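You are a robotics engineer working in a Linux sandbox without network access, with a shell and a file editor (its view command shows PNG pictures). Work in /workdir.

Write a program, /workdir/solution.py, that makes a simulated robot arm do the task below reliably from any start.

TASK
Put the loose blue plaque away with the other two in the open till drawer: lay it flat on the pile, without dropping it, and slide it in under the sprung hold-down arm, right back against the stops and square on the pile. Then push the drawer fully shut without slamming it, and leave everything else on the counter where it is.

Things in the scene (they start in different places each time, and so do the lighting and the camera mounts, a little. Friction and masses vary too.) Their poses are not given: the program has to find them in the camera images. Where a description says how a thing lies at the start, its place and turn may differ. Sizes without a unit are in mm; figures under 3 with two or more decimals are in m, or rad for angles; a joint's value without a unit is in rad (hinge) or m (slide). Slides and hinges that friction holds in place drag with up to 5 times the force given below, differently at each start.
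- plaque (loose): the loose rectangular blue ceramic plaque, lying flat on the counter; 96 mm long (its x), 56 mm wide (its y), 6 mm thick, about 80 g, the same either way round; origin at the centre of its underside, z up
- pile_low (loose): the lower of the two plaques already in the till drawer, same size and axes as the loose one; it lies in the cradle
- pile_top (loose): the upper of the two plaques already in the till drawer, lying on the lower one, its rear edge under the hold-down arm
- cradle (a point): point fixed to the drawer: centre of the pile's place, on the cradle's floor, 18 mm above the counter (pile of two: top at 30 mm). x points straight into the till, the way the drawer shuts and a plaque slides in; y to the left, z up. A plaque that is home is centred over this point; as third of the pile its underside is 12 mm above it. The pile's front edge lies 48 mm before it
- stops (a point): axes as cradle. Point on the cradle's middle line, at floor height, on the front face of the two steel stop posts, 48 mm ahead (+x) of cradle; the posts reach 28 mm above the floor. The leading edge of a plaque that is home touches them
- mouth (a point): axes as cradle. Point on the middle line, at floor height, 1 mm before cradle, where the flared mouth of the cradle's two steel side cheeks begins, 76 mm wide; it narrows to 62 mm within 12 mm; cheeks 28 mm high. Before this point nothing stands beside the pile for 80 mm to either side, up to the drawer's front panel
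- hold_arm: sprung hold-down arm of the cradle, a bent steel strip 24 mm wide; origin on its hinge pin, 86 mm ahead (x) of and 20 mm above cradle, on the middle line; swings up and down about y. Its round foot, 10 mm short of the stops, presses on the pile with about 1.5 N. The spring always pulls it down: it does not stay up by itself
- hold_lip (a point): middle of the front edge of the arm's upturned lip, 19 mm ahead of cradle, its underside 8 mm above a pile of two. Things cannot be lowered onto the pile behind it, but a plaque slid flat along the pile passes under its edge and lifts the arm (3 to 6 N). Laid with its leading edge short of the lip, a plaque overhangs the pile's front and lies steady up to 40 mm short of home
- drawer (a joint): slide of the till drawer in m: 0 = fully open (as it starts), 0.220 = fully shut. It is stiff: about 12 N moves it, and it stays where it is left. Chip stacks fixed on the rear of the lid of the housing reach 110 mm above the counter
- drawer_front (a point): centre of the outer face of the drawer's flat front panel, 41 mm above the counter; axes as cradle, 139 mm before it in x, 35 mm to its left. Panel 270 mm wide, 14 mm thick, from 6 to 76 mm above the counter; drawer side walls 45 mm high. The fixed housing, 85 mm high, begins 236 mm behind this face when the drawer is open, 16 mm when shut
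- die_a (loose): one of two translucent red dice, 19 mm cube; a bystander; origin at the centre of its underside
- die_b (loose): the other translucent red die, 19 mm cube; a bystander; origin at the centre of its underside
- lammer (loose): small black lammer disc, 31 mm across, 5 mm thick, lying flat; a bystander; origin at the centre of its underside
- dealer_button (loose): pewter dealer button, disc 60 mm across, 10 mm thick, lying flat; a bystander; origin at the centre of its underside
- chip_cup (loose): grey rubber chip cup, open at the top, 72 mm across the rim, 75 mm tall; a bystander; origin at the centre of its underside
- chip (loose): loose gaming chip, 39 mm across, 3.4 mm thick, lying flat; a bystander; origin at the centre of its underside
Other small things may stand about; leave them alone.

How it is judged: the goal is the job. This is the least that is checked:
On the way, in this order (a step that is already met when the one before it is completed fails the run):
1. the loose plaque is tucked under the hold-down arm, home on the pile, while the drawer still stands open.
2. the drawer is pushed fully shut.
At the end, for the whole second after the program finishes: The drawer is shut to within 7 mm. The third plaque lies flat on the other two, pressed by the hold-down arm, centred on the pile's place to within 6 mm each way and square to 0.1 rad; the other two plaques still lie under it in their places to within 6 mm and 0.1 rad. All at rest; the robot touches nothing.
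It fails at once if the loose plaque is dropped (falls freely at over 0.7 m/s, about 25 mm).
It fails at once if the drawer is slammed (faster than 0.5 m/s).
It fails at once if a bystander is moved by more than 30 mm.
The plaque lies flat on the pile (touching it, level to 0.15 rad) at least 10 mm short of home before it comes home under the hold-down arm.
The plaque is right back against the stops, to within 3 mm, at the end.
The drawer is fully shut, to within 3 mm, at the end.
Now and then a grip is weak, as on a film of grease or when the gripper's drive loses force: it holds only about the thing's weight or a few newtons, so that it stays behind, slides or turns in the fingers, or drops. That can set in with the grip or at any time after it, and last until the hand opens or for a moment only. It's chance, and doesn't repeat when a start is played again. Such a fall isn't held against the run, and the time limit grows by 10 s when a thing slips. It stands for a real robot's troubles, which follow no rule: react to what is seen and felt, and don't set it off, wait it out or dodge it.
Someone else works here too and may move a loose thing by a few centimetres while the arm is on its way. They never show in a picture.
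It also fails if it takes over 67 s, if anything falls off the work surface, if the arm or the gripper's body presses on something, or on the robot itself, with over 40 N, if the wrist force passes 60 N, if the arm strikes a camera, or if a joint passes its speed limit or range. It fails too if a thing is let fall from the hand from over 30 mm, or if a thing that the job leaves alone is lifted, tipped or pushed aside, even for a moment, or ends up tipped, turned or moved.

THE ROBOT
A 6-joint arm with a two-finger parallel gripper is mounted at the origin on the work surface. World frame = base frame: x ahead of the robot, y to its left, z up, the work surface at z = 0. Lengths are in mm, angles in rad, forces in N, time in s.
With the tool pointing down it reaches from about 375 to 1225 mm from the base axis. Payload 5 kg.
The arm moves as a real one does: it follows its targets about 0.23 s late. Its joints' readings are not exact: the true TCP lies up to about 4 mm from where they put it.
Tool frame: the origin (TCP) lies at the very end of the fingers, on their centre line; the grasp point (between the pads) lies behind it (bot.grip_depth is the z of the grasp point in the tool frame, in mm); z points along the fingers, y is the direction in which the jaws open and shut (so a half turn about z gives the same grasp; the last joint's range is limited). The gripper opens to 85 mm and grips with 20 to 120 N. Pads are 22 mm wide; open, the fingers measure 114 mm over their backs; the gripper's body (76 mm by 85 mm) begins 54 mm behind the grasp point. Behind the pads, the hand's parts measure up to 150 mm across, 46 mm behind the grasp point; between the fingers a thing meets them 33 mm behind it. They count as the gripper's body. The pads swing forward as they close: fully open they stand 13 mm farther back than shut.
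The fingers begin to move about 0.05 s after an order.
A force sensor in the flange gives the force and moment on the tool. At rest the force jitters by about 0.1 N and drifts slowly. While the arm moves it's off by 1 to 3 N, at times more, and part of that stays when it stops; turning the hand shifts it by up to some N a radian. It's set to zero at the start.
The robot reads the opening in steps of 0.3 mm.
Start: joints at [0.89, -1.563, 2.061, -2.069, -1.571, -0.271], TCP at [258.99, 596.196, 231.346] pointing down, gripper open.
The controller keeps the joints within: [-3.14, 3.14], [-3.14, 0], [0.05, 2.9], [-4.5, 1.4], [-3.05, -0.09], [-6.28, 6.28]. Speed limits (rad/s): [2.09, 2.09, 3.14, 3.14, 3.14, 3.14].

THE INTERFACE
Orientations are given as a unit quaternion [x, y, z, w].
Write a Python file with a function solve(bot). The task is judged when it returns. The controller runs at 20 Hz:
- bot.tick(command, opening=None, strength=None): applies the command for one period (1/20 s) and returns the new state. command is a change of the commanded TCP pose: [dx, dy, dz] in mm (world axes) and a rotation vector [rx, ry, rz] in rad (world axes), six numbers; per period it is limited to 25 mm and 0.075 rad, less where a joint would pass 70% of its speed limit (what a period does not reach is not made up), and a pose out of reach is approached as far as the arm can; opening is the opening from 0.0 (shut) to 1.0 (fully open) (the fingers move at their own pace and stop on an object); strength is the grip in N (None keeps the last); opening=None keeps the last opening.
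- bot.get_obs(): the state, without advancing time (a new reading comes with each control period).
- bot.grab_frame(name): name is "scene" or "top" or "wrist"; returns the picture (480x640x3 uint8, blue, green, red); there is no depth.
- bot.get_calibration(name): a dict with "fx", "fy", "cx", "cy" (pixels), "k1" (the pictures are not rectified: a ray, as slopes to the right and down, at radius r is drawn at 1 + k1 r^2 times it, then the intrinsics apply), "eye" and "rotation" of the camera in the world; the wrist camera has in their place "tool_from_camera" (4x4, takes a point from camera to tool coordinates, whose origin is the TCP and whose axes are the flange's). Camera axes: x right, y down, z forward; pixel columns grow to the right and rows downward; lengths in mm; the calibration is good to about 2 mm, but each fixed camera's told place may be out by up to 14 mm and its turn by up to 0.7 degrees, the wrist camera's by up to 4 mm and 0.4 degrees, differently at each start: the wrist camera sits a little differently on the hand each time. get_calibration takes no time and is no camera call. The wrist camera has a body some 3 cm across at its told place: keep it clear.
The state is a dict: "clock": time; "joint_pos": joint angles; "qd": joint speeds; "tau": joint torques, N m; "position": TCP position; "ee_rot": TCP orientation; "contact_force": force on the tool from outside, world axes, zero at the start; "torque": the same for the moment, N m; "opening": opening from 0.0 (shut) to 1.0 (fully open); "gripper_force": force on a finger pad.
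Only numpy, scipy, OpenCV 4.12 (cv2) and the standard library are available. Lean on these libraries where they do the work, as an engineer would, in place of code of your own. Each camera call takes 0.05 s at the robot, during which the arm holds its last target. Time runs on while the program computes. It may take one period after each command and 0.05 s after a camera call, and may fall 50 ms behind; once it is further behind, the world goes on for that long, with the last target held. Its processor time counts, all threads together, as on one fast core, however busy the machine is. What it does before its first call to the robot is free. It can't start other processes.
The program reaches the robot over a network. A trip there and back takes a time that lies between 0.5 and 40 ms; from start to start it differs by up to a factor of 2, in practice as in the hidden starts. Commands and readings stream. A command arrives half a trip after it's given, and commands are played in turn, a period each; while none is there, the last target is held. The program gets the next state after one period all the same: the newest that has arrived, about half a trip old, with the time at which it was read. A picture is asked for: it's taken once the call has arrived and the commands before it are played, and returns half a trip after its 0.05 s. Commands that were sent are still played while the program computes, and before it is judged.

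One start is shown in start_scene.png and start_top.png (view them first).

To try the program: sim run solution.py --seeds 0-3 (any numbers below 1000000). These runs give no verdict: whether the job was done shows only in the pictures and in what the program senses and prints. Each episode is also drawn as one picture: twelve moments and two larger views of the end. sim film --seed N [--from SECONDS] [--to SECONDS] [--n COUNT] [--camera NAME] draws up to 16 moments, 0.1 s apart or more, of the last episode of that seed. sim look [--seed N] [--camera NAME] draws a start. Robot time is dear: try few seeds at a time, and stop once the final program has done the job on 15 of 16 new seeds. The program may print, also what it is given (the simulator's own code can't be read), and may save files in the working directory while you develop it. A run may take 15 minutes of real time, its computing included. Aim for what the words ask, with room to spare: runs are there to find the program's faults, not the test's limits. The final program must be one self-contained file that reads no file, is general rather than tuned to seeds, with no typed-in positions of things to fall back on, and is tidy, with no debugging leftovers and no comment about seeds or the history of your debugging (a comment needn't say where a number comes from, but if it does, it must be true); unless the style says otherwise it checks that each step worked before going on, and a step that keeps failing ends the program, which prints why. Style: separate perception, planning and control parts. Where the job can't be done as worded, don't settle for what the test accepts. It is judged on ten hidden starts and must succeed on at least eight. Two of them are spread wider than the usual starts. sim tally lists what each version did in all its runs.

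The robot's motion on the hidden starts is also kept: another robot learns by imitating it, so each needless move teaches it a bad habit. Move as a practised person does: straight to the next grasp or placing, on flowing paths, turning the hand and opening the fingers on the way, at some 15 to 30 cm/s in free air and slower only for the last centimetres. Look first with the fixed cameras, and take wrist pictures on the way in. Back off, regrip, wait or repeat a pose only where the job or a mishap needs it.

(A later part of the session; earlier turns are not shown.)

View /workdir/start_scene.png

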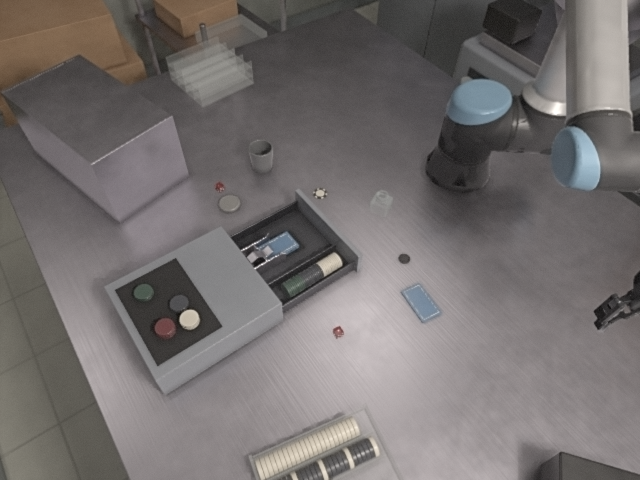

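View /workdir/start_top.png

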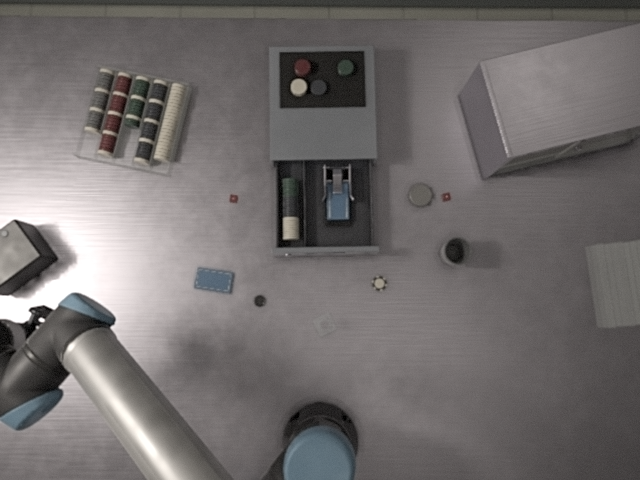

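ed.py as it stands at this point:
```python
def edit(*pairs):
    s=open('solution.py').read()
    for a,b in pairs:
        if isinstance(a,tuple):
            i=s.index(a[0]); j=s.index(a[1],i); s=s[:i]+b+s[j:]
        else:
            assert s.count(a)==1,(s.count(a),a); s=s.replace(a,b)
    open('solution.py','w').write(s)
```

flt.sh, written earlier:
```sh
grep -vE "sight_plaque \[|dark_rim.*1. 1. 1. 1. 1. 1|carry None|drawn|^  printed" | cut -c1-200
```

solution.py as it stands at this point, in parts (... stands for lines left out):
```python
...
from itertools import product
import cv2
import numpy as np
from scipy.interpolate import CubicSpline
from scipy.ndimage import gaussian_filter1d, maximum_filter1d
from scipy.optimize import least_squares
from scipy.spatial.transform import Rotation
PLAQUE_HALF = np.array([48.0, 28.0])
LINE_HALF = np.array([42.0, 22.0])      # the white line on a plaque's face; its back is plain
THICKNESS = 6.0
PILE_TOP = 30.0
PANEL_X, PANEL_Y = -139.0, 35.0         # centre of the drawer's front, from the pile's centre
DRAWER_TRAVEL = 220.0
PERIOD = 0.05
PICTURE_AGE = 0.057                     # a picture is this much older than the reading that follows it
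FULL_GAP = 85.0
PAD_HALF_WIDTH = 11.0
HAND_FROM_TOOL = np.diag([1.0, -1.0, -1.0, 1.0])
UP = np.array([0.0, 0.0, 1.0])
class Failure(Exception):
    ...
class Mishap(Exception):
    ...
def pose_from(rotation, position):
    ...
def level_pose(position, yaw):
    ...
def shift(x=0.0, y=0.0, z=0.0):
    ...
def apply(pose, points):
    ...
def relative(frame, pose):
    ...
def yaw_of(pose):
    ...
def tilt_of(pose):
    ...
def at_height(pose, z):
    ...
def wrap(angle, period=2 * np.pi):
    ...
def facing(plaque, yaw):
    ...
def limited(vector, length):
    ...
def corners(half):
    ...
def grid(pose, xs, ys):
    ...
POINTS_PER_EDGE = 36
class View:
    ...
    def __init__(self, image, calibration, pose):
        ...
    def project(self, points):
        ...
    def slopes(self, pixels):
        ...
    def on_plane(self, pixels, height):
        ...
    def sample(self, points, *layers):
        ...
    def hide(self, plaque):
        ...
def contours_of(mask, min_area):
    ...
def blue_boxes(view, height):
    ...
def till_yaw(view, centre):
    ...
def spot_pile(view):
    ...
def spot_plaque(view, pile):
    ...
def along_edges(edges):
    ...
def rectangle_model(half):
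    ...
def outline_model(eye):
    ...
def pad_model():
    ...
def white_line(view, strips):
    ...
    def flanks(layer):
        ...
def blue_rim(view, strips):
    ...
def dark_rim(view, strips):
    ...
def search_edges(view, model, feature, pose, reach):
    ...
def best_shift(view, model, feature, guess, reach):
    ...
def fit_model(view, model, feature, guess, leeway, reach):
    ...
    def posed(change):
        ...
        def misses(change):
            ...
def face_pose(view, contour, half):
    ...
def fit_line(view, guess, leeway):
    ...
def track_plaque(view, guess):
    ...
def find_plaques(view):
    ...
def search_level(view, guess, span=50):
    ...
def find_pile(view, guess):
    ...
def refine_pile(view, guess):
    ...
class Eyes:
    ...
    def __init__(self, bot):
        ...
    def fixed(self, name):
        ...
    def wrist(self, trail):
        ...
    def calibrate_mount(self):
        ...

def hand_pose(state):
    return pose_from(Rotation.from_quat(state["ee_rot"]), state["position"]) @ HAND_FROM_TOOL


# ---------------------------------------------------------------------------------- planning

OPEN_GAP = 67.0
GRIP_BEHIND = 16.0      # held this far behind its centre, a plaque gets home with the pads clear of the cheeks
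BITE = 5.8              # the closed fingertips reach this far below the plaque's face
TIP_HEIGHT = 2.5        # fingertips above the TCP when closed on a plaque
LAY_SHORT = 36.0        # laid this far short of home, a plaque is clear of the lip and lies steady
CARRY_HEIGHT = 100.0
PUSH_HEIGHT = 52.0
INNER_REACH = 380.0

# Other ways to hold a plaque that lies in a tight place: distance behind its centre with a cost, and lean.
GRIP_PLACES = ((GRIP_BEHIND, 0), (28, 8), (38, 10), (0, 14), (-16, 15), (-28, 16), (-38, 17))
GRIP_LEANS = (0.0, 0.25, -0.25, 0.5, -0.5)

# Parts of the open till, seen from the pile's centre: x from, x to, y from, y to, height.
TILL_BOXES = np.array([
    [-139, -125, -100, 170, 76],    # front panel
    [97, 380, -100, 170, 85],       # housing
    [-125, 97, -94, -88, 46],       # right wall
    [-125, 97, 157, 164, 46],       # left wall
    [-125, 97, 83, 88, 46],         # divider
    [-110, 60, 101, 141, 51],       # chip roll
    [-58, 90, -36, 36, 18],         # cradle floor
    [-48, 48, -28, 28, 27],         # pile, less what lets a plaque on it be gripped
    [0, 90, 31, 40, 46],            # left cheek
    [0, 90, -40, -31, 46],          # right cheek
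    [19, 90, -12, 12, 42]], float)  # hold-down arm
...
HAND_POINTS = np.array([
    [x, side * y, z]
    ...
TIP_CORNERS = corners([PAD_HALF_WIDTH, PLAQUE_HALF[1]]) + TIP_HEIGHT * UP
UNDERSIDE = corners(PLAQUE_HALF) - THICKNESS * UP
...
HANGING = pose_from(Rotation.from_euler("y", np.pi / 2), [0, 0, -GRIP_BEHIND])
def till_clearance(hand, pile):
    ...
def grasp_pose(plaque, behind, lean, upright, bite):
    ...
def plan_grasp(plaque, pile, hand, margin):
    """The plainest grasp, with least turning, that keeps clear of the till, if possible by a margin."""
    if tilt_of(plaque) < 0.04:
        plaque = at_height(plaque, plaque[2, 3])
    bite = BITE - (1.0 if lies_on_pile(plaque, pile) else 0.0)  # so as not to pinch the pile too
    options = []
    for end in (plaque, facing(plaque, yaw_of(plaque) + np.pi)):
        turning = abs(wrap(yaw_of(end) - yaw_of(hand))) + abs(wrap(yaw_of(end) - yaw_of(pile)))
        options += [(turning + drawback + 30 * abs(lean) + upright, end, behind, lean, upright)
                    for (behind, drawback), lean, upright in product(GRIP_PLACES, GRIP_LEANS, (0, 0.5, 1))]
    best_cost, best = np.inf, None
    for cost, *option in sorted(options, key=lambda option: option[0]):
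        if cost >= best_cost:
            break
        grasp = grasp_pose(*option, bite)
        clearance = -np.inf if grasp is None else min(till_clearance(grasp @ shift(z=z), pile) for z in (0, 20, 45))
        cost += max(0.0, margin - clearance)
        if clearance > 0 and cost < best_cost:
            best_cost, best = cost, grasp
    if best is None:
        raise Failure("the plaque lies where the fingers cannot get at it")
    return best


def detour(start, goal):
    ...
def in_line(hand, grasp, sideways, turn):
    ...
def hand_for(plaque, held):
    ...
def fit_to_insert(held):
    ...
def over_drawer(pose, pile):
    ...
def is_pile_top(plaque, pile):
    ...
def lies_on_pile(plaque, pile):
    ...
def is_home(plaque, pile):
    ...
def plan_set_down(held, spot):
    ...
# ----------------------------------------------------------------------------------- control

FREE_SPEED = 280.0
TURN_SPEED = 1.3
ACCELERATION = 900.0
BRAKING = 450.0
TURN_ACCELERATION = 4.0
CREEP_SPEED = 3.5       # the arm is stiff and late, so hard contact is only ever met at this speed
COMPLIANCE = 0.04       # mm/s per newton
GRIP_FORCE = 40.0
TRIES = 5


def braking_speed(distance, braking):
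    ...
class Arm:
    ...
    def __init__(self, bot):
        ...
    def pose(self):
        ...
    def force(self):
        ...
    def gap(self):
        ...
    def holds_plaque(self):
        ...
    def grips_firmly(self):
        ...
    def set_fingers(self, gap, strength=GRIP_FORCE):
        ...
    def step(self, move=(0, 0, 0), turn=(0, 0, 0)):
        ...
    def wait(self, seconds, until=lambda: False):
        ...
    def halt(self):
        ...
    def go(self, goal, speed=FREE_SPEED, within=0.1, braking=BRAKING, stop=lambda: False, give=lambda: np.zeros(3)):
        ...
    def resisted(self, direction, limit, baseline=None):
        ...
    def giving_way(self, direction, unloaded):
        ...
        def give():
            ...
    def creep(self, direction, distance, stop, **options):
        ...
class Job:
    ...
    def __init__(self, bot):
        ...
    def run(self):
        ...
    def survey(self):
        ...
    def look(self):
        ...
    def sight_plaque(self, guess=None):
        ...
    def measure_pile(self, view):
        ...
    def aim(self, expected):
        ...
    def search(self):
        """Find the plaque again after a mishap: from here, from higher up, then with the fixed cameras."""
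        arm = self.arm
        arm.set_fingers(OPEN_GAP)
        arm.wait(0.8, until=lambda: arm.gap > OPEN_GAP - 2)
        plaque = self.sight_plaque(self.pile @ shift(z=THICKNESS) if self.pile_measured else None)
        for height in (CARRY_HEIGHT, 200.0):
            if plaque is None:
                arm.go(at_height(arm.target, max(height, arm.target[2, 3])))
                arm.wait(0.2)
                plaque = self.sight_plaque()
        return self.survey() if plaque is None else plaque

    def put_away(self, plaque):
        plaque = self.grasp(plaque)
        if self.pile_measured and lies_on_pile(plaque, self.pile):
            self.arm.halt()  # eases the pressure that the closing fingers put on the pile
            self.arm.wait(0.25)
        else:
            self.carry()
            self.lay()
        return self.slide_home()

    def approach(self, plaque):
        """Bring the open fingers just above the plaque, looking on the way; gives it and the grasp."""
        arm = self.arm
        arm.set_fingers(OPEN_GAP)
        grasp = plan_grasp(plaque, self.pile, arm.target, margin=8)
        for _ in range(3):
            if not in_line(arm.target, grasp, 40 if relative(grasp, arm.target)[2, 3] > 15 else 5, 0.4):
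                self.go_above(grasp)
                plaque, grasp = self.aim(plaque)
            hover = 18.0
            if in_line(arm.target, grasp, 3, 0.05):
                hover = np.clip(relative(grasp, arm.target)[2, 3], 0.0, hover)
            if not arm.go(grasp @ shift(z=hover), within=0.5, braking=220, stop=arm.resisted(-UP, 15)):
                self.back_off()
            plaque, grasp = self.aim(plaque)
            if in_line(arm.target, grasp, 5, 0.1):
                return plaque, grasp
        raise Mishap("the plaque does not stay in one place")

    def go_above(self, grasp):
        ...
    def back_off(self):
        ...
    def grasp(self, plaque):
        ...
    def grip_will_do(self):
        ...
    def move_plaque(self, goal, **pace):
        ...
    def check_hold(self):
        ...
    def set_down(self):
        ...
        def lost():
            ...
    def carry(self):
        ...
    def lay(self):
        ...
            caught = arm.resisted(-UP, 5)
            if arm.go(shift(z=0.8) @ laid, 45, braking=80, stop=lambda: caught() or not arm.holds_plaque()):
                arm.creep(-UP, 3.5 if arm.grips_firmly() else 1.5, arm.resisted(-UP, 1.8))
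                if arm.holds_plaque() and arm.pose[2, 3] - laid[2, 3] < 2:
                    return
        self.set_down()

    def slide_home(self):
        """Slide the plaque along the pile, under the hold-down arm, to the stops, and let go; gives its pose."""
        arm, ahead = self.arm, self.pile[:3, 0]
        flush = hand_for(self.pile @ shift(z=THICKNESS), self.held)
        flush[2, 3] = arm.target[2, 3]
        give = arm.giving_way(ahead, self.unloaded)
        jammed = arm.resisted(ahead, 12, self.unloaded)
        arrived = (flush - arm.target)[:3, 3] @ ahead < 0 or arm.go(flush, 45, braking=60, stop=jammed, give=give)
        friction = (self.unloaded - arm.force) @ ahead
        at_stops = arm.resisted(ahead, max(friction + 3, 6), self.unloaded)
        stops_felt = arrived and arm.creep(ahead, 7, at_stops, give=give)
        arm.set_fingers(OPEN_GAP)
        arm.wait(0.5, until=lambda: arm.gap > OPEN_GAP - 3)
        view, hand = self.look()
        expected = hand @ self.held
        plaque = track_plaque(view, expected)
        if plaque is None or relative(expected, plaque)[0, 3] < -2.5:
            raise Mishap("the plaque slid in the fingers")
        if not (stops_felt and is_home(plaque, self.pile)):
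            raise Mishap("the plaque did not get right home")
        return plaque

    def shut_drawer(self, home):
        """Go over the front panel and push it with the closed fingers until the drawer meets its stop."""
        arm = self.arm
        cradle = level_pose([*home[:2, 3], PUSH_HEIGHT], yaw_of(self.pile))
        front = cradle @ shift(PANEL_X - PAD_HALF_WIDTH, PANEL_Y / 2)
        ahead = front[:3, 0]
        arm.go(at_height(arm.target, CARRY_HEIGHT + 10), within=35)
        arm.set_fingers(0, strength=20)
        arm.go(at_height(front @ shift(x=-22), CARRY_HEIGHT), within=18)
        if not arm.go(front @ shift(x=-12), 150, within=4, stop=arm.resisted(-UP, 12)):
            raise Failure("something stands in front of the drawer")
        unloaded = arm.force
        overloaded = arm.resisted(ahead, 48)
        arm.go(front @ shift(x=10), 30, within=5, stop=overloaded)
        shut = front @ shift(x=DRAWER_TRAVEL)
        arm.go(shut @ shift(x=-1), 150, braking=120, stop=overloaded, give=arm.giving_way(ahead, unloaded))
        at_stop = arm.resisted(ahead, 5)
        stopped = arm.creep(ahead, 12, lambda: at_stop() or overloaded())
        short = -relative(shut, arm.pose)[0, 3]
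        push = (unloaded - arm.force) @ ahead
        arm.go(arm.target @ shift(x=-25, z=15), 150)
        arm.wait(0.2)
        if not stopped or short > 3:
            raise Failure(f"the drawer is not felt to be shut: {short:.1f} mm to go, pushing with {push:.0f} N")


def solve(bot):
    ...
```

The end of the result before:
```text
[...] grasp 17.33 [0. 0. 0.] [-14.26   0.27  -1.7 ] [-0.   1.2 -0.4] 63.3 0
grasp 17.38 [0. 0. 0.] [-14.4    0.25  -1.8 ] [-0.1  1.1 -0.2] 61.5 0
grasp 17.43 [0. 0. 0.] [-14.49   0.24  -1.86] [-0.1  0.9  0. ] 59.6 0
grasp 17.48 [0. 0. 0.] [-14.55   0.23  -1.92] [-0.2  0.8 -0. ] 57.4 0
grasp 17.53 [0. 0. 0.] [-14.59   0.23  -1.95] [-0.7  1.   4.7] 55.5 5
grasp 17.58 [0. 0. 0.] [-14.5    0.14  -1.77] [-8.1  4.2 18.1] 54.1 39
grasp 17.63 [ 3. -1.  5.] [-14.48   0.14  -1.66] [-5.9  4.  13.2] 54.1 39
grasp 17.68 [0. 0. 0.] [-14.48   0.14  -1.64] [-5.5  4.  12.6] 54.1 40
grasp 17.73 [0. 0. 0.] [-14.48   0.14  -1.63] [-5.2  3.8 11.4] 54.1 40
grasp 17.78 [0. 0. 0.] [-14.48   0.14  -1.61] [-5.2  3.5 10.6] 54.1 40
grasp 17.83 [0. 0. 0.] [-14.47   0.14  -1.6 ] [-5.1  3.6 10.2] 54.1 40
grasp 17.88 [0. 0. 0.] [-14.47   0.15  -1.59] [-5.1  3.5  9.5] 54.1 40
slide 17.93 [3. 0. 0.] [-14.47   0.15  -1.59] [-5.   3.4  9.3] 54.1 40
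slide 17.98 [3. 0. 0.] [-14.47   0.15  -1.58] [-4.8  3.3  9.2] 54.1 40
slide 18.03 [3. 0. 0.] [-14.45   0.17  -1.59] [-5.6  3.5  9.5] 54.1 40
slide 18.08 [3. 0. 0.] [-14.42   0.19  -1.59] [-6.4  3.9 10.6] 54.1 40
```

```bash
cd /workdir; python3 - <<'E'
from ed import edit
edit(
("OPEN_GAP = 67.0\n","OPEN_GAP = 67.0\nRELEASE_GAP = 61.0      # lets go without spreading the fingers against the cradle's mouth\n"),
("            self.arm.halt()  # eases the pressure that the closing fingers put on the pile\n            self.arm.wait(0.25)\n","            self.ease_off_pile()\n"),
("    def slide_home(self):",'''    def ease_off_pile(self):
        """After a new grip on the pile, take off the closing fingers' pressure and measure the hold."""
        self.arm.step(0.5 * UP)
        self.arm.wait(0.25)
        view, hand = self.look()
        plaque = track_plaque(view, hand @ self.held)
        if plaque is not None:
            self.held = relative(hand, plaque)

    def slide_home(self):'''),
(("        arm.set_fingers(OPEN_GAP)\n        arm.wait(0.5, until=lambda: arm.gap > OPEN_GAP - 3)","    def shut_drawer"),'''        arm.set_fingers(RELEASE_GAP)
        arm.wait(0.5, until=lambda: arm.gap > RELEASE_GAP - 2)
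        view, hand = self.look()
        expected = hand @ self.held
        plaque = track_plaque(view, expected)
        slid = plaque is None or relative(expected, plaque)[0, 3] < -2.5
        if slid or not stops_felt or not is_home(plaque, self.pile):
            arm.go(shift(*-10 * ahead) @ arm.target, 45)
            arm.wait(0.2)
            raise Mishap("the plaque slid in the fingers" if slid else "the plaque did not get right home")
        return plaque

'''),
("    bite = BITE - (1.0 if lies_on_pile(plaque, pile) else 0.0)  # so as not to pinch the pile too\n",
"    bite, places = BITE, GRIP_PLACES\n    if lies_on_pile(plaque, pile):  # do not pinch the pile too, and leave room before the cheeks\n        bite, places = BITE - 1, GRIP_PLACES[1:3]\n"),
("product(GRIP_PLACES, GRIP_LEANS","product(places, GRIP_LEANS"),
("# Other ways to hold a plaque that lies in a tight place: distance behind its centre with a cost, and lean.","# Ways to hold a plaque, the later ones for tight places: (distance behind its centre, cost), and the hand's lean."),
("so hard contact is only ever met at this speed","so hard stops are felt for at this speed"),
("        over = 0","") if 0 else ("    def put_away(self, plaque):\n","    def put_away(self, plaque):\n        \"\"\"One try at bringing the plaque home from wherever it lies; gives its pose there.\"\"\"\n"),
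)
E
cat solution.py harness.py fault2.py > devg.py; sim run devg.py --seeds 14 | sh flt.sh; cat solution.py harness.py > dev.py; sim run dev.py --seeds 15,28,36 | sh flt.sh
```

```text
seed 14: ran (22.56 s)
  peaks (forces smoothed over 0.04 s; joint_speed as a share of its limit): {'wrist_N': 28.06, 'joint_speed': 0.24}
    12.8 s: the plaque slid in the fingers
    The plaque is home and the drawer is shut.
    0.00 survey [585.5 353.8 6.0 | 0.000 0.000 0.235] F0.0 pile[619.1 -106.0 30.0 | 0.000 0.000 0.111]
    4.01 grasp [591.8 343.2 7.2 | 0.001 -0.006 0.212] F14.5 
    4.41 check_hold  F0.0 [15.9 -0.1 7.5 | 0.001 -0.004 0.001]
    6.38 check_hold  F0.0 [15.9 -0.1 7.5 | 0.000 -0.003 0.001]
         fit white_line (10, 10, 3) [623.1 -117.3 31.1 | -0.001 -0.001 0.084] sup [1.  1.  1.  0.4]
    7.46 check_hold  F0.0 [15.9 -0.1 7.5 | -0.000 -0.003 0.001]
         fit white_line (2, 5, 2) [623.5 -118.4 31.6 | -0.001 -0.001 0.087] sup [0.4 0.4 0.  0.4]
    8.98 lay None F8.1 
         fit white_line (10, 10, 10) [631.2 -117.6 36.8 | -0.053 0.002 0.087] sup [0.9 0.9 0.  0.1]
    12.96 search [620.6 -118.9 36.8 | -0.002 -0.003 0.087] F1.5 
    13.87 grasp [620.5 -119.0 36.8 | -0.003 -0.005 0.087] F18.3 
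         home? [1.4 -0.2 5.3 | -0.003 -0.002 0.002]()
    15.45 slide_home [624.9 -118.5 36.9 | -0.004 -0.003 0.089] F15.1 
    21.23 shut_drawer None F30.4 
    rec 13821
1 run
seed 15: stopped at 21.79 s: the force at the wrist passed 60 N (21.79 s, 0.41 s of it while the program computed)
  peaks (forces smoothed over 0.04 s; joint_speed as a share of its limit): {'wrist_N': 62.41, 'joint_speed': 0.51}
    2.6 s: the plaque is not where it was seen
    15.6 s: the plaque was set down for a new grip
    18.8 s: the fingers met something beside the plaque
seed 28: ran (20.03 s, 0.11 s of it while the program computed)
  peaks (forces smoothed over 0.04 s; joint_speed as a share of its limit): {'wrist_N': 32.57, 'joint_speed': 0.4}
    The plaque is home and the drawer is shut.
    0.00 survey [327.8 -269.9 6.0 | 0.000 0.000 2.468] F0.0 pile[619.8 47.6 30.0 | 0.000 0.000 -0.126]
    5.72 grasp [331.6 -284.0 6.1 | -0.007 -0.009 -0.673] F27.0 
    6.12 check_hold  F0.0 [15.9 0.1 7.6 | -0.007 -0.006 0.001]
    6.99 check_hold  F0.0 [15.8 0.1 2.8 | -0.004 0.159 0.003]
    8.32 check_hold  F0.0 [15.8 0.1 2.9 | -0.007 0.158 0.004]
         fit white_line (10, 10, 3) [628.0 31.2 30.9 | -0.001 -0.001 -0.128] sup [1.  1.  1.  0.4]
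    9.40 check_hold  F0.0 [15.8 0.1 2.9 | -0.009 0.159 0.004]
         fit white_line (2, 5, 2) [628.1 32.4 31.7 | -0.001 -0.001 -0.129] sup [0.3 0.3 0.  0.4]
    10.93 lay None F5.2 
         home? [0.9 0.1 5.4 | -0.007 -0.009 -0.003]()
    12.88 slide_home [629.0 32.4 37.1 | -0.008 -0.010 -0.132] F19.0 
    18.71 shut_drawer None F35.7 
    rec 89125
seed 36: ran (23.2 s)
  peaks (forces smoothed over 0.04 s; joint_speed as a share of its limit): {'wrist_N': 33.88, 'joint_speed': 0.58}
    7.6 s: the plaque was set down for a new grip
    The plaque is home and the drawer is shut.
    0.00 survey [415.9 -285.4 6.0 | 0.000 0.000 1.584] F0.0 pile[613.1 51.8 30.0 | 0.000 0.000 -0.020]
    5.90 grasp [423.4 -277.1 6.8 | -0.002 -0.002 1.555] F23.1 
    7.84 search [423.3 -277.1 6.4 | -0.004 -0.003 1.555] F1.8 
    8.63 grasp [423.4 -277.1 6.4 | -0.004 -0.003 1.555] F22.5 
    9.03 check_hold  F0.0 [16.1 -0.0 7.7 | -0.003 -0.001 0.001]
    10.82 check_hold  F0.0 [16.2 -0.0 7.7 | -0.005 -0.001 0.001]
         fit white_line (10, 10, 3) [622.8 57.8 31.1 | -0.000 -0.000 -0.031] sup [0.9 0.9 1.  0. ]
    11.92 check_hold  F0.0 [16.2 -0.0 7.8 | -0.006 -0.002 0.001]
         fit white_line (2, 5, 2) [621.2 58.4 31.8 | -0.000 -0.000 -0.036] sup [0.4 0.4 0.  0.6]
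    13.51 lay None F7.3 
         home? [3.1 -0.1 5.1 | -0.003 -0.009 0.001]()
    16.11 slide_home [624.4 58.3 36.9 | -0.003 -0.009 -0.035] F20.0 
    21.86 shut_drawer None F37.7 
    rec 3955
3 run
```

```bash
cd /workdir; cp $(ls -t pics/film_*_15.png | head -1) m.png; f=$(sim film --seed 15 --from 1.5 --to 9 --n 16 --camera wrist | grep -o '/work.*png'); cp $f z.png; ls -lt d | head -4
```

View /workdir/m.png

View /workdir/z.png

```text
total 127600
-rw-r--r-- 1 agent agent 10410276 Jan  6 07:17 r3955.pkl
-rw-r--r-- 1 agent agent  8530301 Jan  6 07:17 r89125.pkl
-rw-r--r-- 1 agent agent 11326569 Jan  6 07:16 r13821.pkl
```

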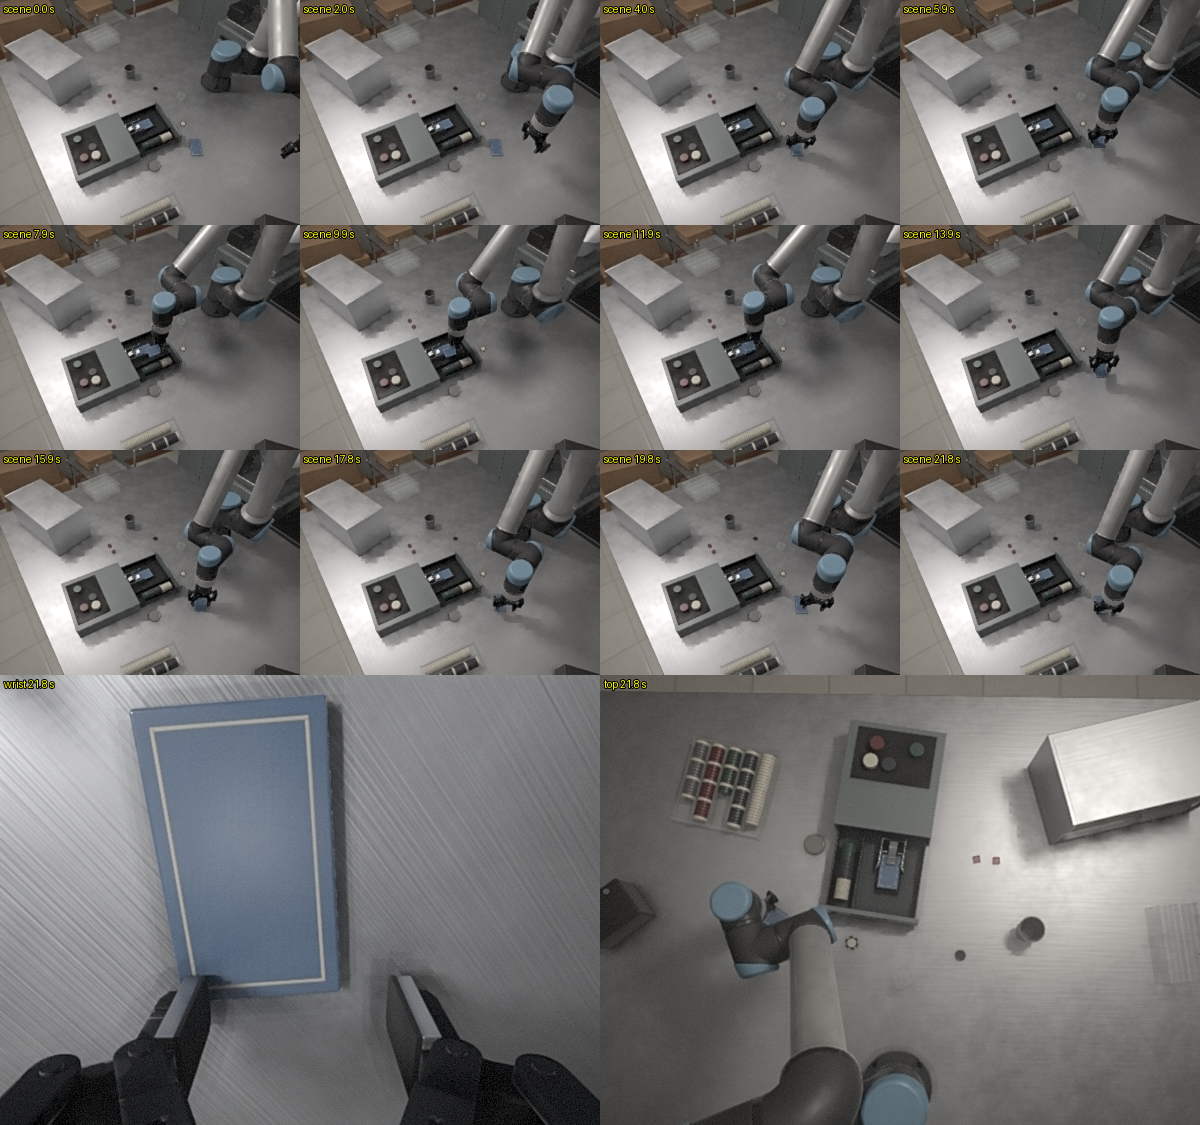

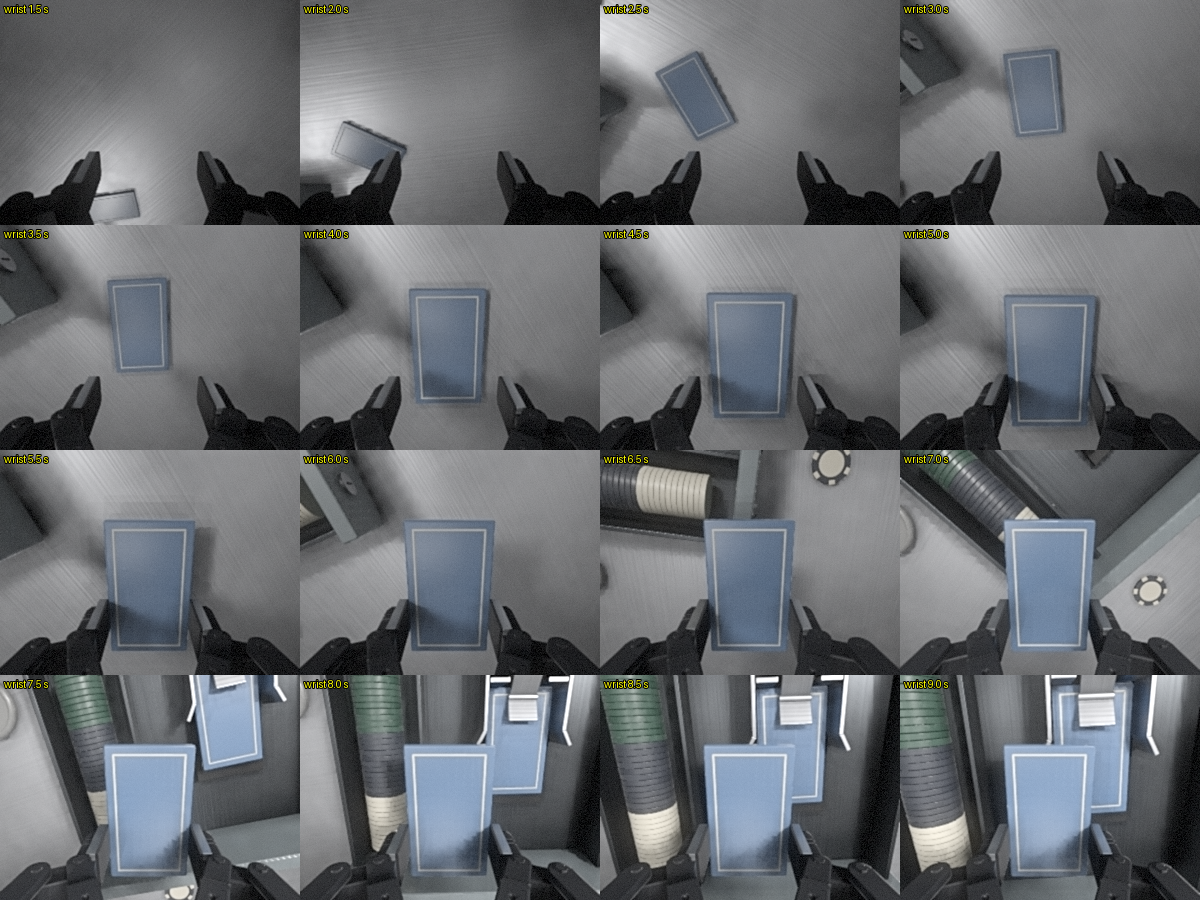

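```bash
cd /workdir; cat > fault3.py <<'E'
def FAULT(s,o,st):
    if s.log and s.log[-1][2]['clock']>19.5: raise Failure('cut')
    return o,st
E
cat solution.py harness.py fault3.py > devg.py; sim run devg.py --seeds 15 | cut -c1-170; python3 - <<'E'
import pickle,glob,os; from solution import *
np.set_printoptions(precision=3,suppress=True,linewidth=200)
f=max(glob.glob('d/r*.pkl'),key=os.path.getmtime); R=pickle.load(open(f,'rb')); T=hand_pose(R['pics'][0][2])
for i,(t,c,o) in enumerate(R['log']):
    T=pose_from(Rotation.from_rotvec(c[3:])*Rotation.from_matrix(T[:3,:3]),T[:3,3]+c[:3]); h=hand_pose(o)
    if i%6==0: print(t[:5],round(o['clock'],2),np.array(c[:3]).round(1),round(c[5],3),h[:3,3].round(1),(T-h)[:3,3].round(1),Rotation.from_matrix(T[:3,:3]@h[:3,:3].T).as_rotvec(),o['joint_pos'][5].round(2))
E
```

```text
seed 15: stopped at 18.08 s: the force at the wrist passed 60 N (18.08 s, 0.06 s of it while the program computed)
  peaks (forces smoothed over 0.04 s; joint_speed as a share of its limit): {'wrist_N': 62.33, 'joint_speed': 0.51}
  printed:
    2.6 s: the plaque is not where it was seen
    15.1 s: the plaque was set down for a new grip
seed 15 drawn, picture: /workdir/pics/film_39_15.png
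1 run
grasp 0.22 [ 0.5 -2.2 -0.3] 0.006 [259.  596.2 231.3] [ 0.5 -2.2 -0.3] [-0.     0.     0.006] -0.27
grasp 0.52 [  3.2 -13.5  -2. ] 0.006 [261.6 585.6 229.8] [ 11.3 -48.4  -7.3] [-0.    -0.     0.029] -0.3
grasp 0.82 [  3.2 -13.5  -2. ] 0.006 [276.7 525.8 221.2] [ 15.4 -69.4 -10.9] [-0.     0.     0.032] -0.42
grasp 1.12 [  3.2 -13.5  -2. ] 0.006 [295.8 446.7 209.5] [ 15.4 -71.2 -11.4] [-0.     0.     0.032] -0.59
grasp 1.42 [  3.2 -13.5  -2. ] 0.006 [315.1 365.9 197.3] [ 15.3 -71.3 -11.4] [-0.    -0.     0.032] -0.79
grasp 1.72 [  3.2 -13.5  -2. ] 0.006 [334.3 285.1 185. ] [ 15.2 -71.4 -11.2] [-0.     0.     0.032] -1.02
grasp 2.02 [  1.6 -13.8  -2. ] 0.006 [353.4 204.4 172.7] [ 12.  -72.2 -11. ] [-0.     0.     0.033] -1.27
grasp 2.32 [  1.6 -13.8  -2. ] 0.006 [367.9 122.8 160.4] [  7.3 -73.1 -10.9] [0.    0.    0.034] -1.53
grasp 2.62 [  1.6 -13.8  -2. ] 0.006 [378.   40.6 148.1] [  6.7 -73.4 -10.8] [0.    0.    0.034] -1.8
grasp 2.92 [  1.6 -13.8  -2. ] 0.006 [387.7 -41.7 136.1] [  6.7 -73.7 -10.9] [0.    0.    0.034] -2.03
grasp 3.22 [  1.6 -13.8  -2. ] 0.006 [ 397.2 -124.1  124.2] [  6.9 -73.9 -11.2] [0.    0.    0.034] -2.24
grasp 3.52 [ 1.1 -9.1 -1.3] 0.004 [ 406.4 -206.   112.4] [  5.8 -62.3  -9.8] [0.    0.    0.029] -2.4
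grasp 3.91 [ 0.7 -2.3 -4.5] -0.003 [ 414.2 -281.4  100.9] [  2.3 -18.3  -9.3] [-0.    -0.     0.001] -2.53
grasp 4.21 [ 0.5  0.9 -6.3] -0.002 [ 417.4 -297.7   83.3] [  2.7   1.6 -34.1] [ 0.001  0.    -0.009] -2.54
grasp 4.51 [ 0.2  0.4 -3. ] -0.001 [ 420.5 -295.7   46.5] [  1.8   3.2 -23.5] [-0.    -0.    -0.006] -2.52
grasp 4.9 [ 0.  -0.2 -2.2] -0.0 [ 422.4 -292.    19.9] [ 0.4  0.1 -7.9] [-0.    -0.    -0.001] -2.51
grasp 5.2 [ 0.  -0.1 -1.2] -0.0 [ 422.9 -292.2   10.3] [ 0.2 -0.6 -8.7] [ 0.  0. -0.] -2.51
grasp 5.5 [0 0 0] 0 [ 423.1 -292.8    1.6] [ 0.1 -0.3 -3.1] [-0. -0. -0.] -2.51
grasp 5.8 [0 0 0] 0 [ 423.1 -293.1   -1.2] [ 0.  -0.  -0.3] [-0. -0.  0.] -2.51
carry 6.1 [0. 0. 9.] -0.0 [ 423.2 -293.1   -0.4] [-0.   0.  21.4] [0. 0. 0.] -2.51
carry 6.4 [0 0 0] 0 [ 423.4 -293.3   14.6] [-0.3  0.3 -2.4] [ 0.001  0.    -0.   ] -2.51
set_d 6.79 [ 0.  -0.  -1.8] -0.0 [ 423.1 -293.    12.4] [ 0.  -0.  -1.9] [-0. -0. -0.] -2.51
set_d 7.09 [ 0.  -0.  -0.9] -0.0 [ 423.1 -293.     8.7] [ 0.  -0.  -6.1] [-0.001 -0.001 -0.   ] -2.51
set_d 7.39 [0 0 0] 0 [ 423.1 -293.     2.5] [ 0.1 -0.1 -2.3] [-0.    -0.001 -0.   ] -2.51
searc 7.69 [0 0 0] 0 [ 423.1 -293.     0.4] [ 0.  -0.  -0.2] [-0. -0. -0.] -2.51
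grasp 8.18 [-0.  -0.  -0.4] 0.0 [ 423.2 -293.     0.1] [-0.  -0.  -1.8] [0.001 0.002 0.   ] -2.51
grasp 8.48 [0 0 0] 0 [ 423.1 -293.1   -1.5] [-0.  -0.  -0.4] [0. 0. 0.] -2.51
carry 8.78 [0.  0.  6.8] 0.0 [ 423.3 -293.4   -1.3] [-0.3  0.3 12.9] [ 0.001  0.001 -0.   ] -2.51
carry 9.18 [-0.  -0.   9.5] -0.0 [ 423.5 -293.6   40.8] [-0.4  0.5 35.8] [ 0. -0. -0.] -2.51
carry 9.47 [4.2 8.4 2.3] -0.05 [ 424.5 -291.4   82.1] [11.2 23.7 26.8] [ 0.001 -0.    -0.138] -2.49
carry 9.78 [ 6.  12.3 -0.9] -0.065 [ 442.2 -256.4  105.9] [28.4 59.5  0.2] [ 0.001  0.001 -0.319] -2.21
carry 10.07 [ 6.  12.3 -0.9] -0.065 [ 475.9 -188.7  105.1] [30.9 65.5 -4.2] [ 0.     0.001 -0.344] -1.7
carry 10.38 [ 5.1 10.4 -0.7] -0.055 [ 512.  -115.8  100.4] [29.8 63.3 -4.4] [ 0.     0.001 -0.331] -1.15
carry 10.68 [ 2.3  4.7 -0.3] -0.025 [544.2 -49.7  95.8] [18.5 39.5 -2.8] [ 0.     0.001 -0.206] -0.65
lay 11.07 [ 0.4  7.3 -1.8] -0.002 [564.7  -6.1  92.6] [ 3.7 21.8 -4.3] [ 0.001 -0.    -0.031] -0.33
lay 11.37 [ 0.2  3.6 -2.8] -0.0 [568.7  22.2  86.6] [ 1.6 30.6 -9.4] [ 0.001 -0.    -0.009] -0.25
lay 11.67 [ 0.   0.5 -2.5] -0.0 [570.3  50.4  73.1] [  0.3   7.5 -16.2] [ 0.    -0.    -0.002] -0.19
lay 12.06 [-0.2  0.1 -2.2] -0.001 [570.5  58.5  53.3] [-0.1  1.  -5.8] [ 0.    -0.    -0.001] -0.18
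lay 12.36 [-0.1  0.1 -1.5] -0.0 [570.3  59.6  45.2] [-0.8  0.6 -9.4] [ 0.001  0.    -0.003] -0.17
lay 12.66 [-0.   0.  -0.3] -0.0 [569.4  60.1  35.4] [-0.3  0.2 -4.5] [ 0.    -0.    -0.001] -0.17
lay 12.96 [ 0.   0.  -0.2] 0.0 [569.1  60.4  31.1] [ 0.   0.  -1.3] [-0. -0. -0.] -0.17
lay 13.26 [ 0.   0.  -0.2] 0.0 [569.   60.4  29.7] [ 0.1 -0.  -0.9] [-0. -0. -0.] -0.17
slide 13.56 [ 2.2 -0.1  0. ] -0.0 [569.3  60.3  28.9] [ 2.1 -0.   0.2] [0. 0. 0.] -0.17
slide 13.86 [ 2.2 -0.1  0. ] -0.0 [574.   60.2  29.1] [10.8 -0.4  0. ] [ 0.  0. -0.] -0.17
slide 14.16 [ 1.6 -0.1  0. ] -0.0 [586.3  59.7  29.1] [10.5 -0.4  0. ] [ 0. -0. -0.] -0.16
slide 14.46 [ 0.7 -0.   0. ] -0.0 [597.2  59.4  29.1] [ 6.4 -0.2  0. ] [ 0. -0. -0.] -0.16
slide 14.76 [ 0.2 -0.   0. ] 0.0 [603.4  59.1  29.1] [ 2.  -0.  -0.1] [ 0.  0. -0.] -0.16
slide 15.06 [ 0.2 -0.   0. ] 0.0 [605.4  59.1  29.2] [ 1.  -0.  -0.1] [ 0.  0. -0.] -0.16
slide 15.36 [ 0.2 -0.   0. ] 0.0 [606.6  59.   29.2] [ 1.  -0.  -0.1] [ 0.  0. -0.] -0.16
slide 15.66 [ 0.2 -0.   0. ] 0.0 [607.6  59.   29.2] [ 1.  -0.  -0.1] [ 0.  0. -0.] -0.16
slide 15.96 [-1.1  0.  -0. ] 0 [608.4  58.9  29.1] [-0.  0.  0.] [ 0.    -0.001 -0.   ] -0.16
shut_ 16.36 [0.  0.  6.8] 0.0 [608.4  58.9  29.3] [-0.   0.  13.3] [-0.002 -0.001  0.   ] -0.16
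shut_ 16.66 [-3.9  0.6  6.6] 0.0 [608.4  58.9  53.6] [-6.   0.9 41.6] [-0.002 -0.001  0.   ] -0.16
shut_ 16.96 [-13.8   2.   -1.2] 0.0 [593.6  61.   95.9] [-52.    7.8  11.7] [-0.001  0.     0.001] -0.16
shut_ 17.26 [-7.9  1.2 -0.7] 0.0 [532.2  70.1 106. ] [-54.8   8.2  -3.9] [-0.  0.  0.] -0.16
shut_ 17.56 [ 1.   0.  -7.4] 0.0 [477.   78.4 100.1] [-17.    3.  -24.3] [-0.  0.  0.] -0.17
shut_ 17.86 [ 1.5 -0.1 -0.2] 0.0 [462.8  81.2  71.5] [  2.5   0.3 -17.5] [-0.  0. -0.] -0.17
shut_ 18.16 [ 1.5 -0.1 -0.2] 0.0 [466.7  81.4  55.6] [ 7.5 -0.2 -2.5] [-0. -0.  0.] -0.17
shut_ 18.46 [ 6.  -0.2 -0.1] 0.0 [475.1  81.1  53.1] [14.8 -0.5 -0.8] [ 0. -0. -0.] -0.16
shut_ 18.76 [ 7.5 -0.3  0. ] 0.0 [497.3  80.5  52.4] [37.6 -1.5 -0. ] [-0.    -0.001 -0.   ] -0.16
shut_ 19.06 [ 7.5 -0.3  0. ] 0.0 [539.3  79.2  52.3] [40.6 -1.8  0.1] [-0.001 -0.001 -0.   ] -0.14
shut_ 19.36 [ 6.7 -0.2 -0. ] 0.0 [583.9  77.8  52.2] [39.4 -1.9  0.2] [-0.001 -0.002 -0.   ] -0.13
shut_ 19.66 [ 4.9 -0.2  0. ] 0.0 [625.6  76.4  52.1] [31.3 -1.6  0.3] [-0.001 -0.002 -0.001] -0.12
shut_ 19.96 [ 3.1 -0.1  0. ] 0.0 [658.   75.3  52.1] [21.8 -1.3  0.3] [-0.001 -0.002 -0.   ] -0.12
shut_ 20.26 [ 1.3 -0.   0. ] 0.0 [679.7  74.6  52.1] [12.2 -1.   0.4] [-0.001 -0.001 -0.001] -0.11
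shut_ 20.56 [ 0.2 -0.   0. ] 0.0 [690.7  74.3  52.1] [ 3.8 -0.7  0.4] [-0.001 -0.001 -0.001] -0.11
shut_ 20.86 [ 0.2 -0.   0. ] 0.0 [693.5  74.2  52.1] [ 1.9 -0.7  0.3] [-0.001 -0.001 -0.001] -0.11
shut_ 21.16 [ 0.2 -0.   0. ] 0.0 [694.7  74.2  52.1] [ 1.8 -0.7  0.4] [-0.001 -0.002 -0.001] -0.11
shut_ 21.46 [-4.7  0.2  2.8] 0.0 [694.3  74.1  52.6] [-15.6   0.7   9.1] [-0.    -0.001 -0.   ] -0.11
shut_ 21.76 [0 0 0] 0 [677.5  74.8  62.7] [-7.8  0.3  4.4] [ 0.  0. -0.] -0.11
```

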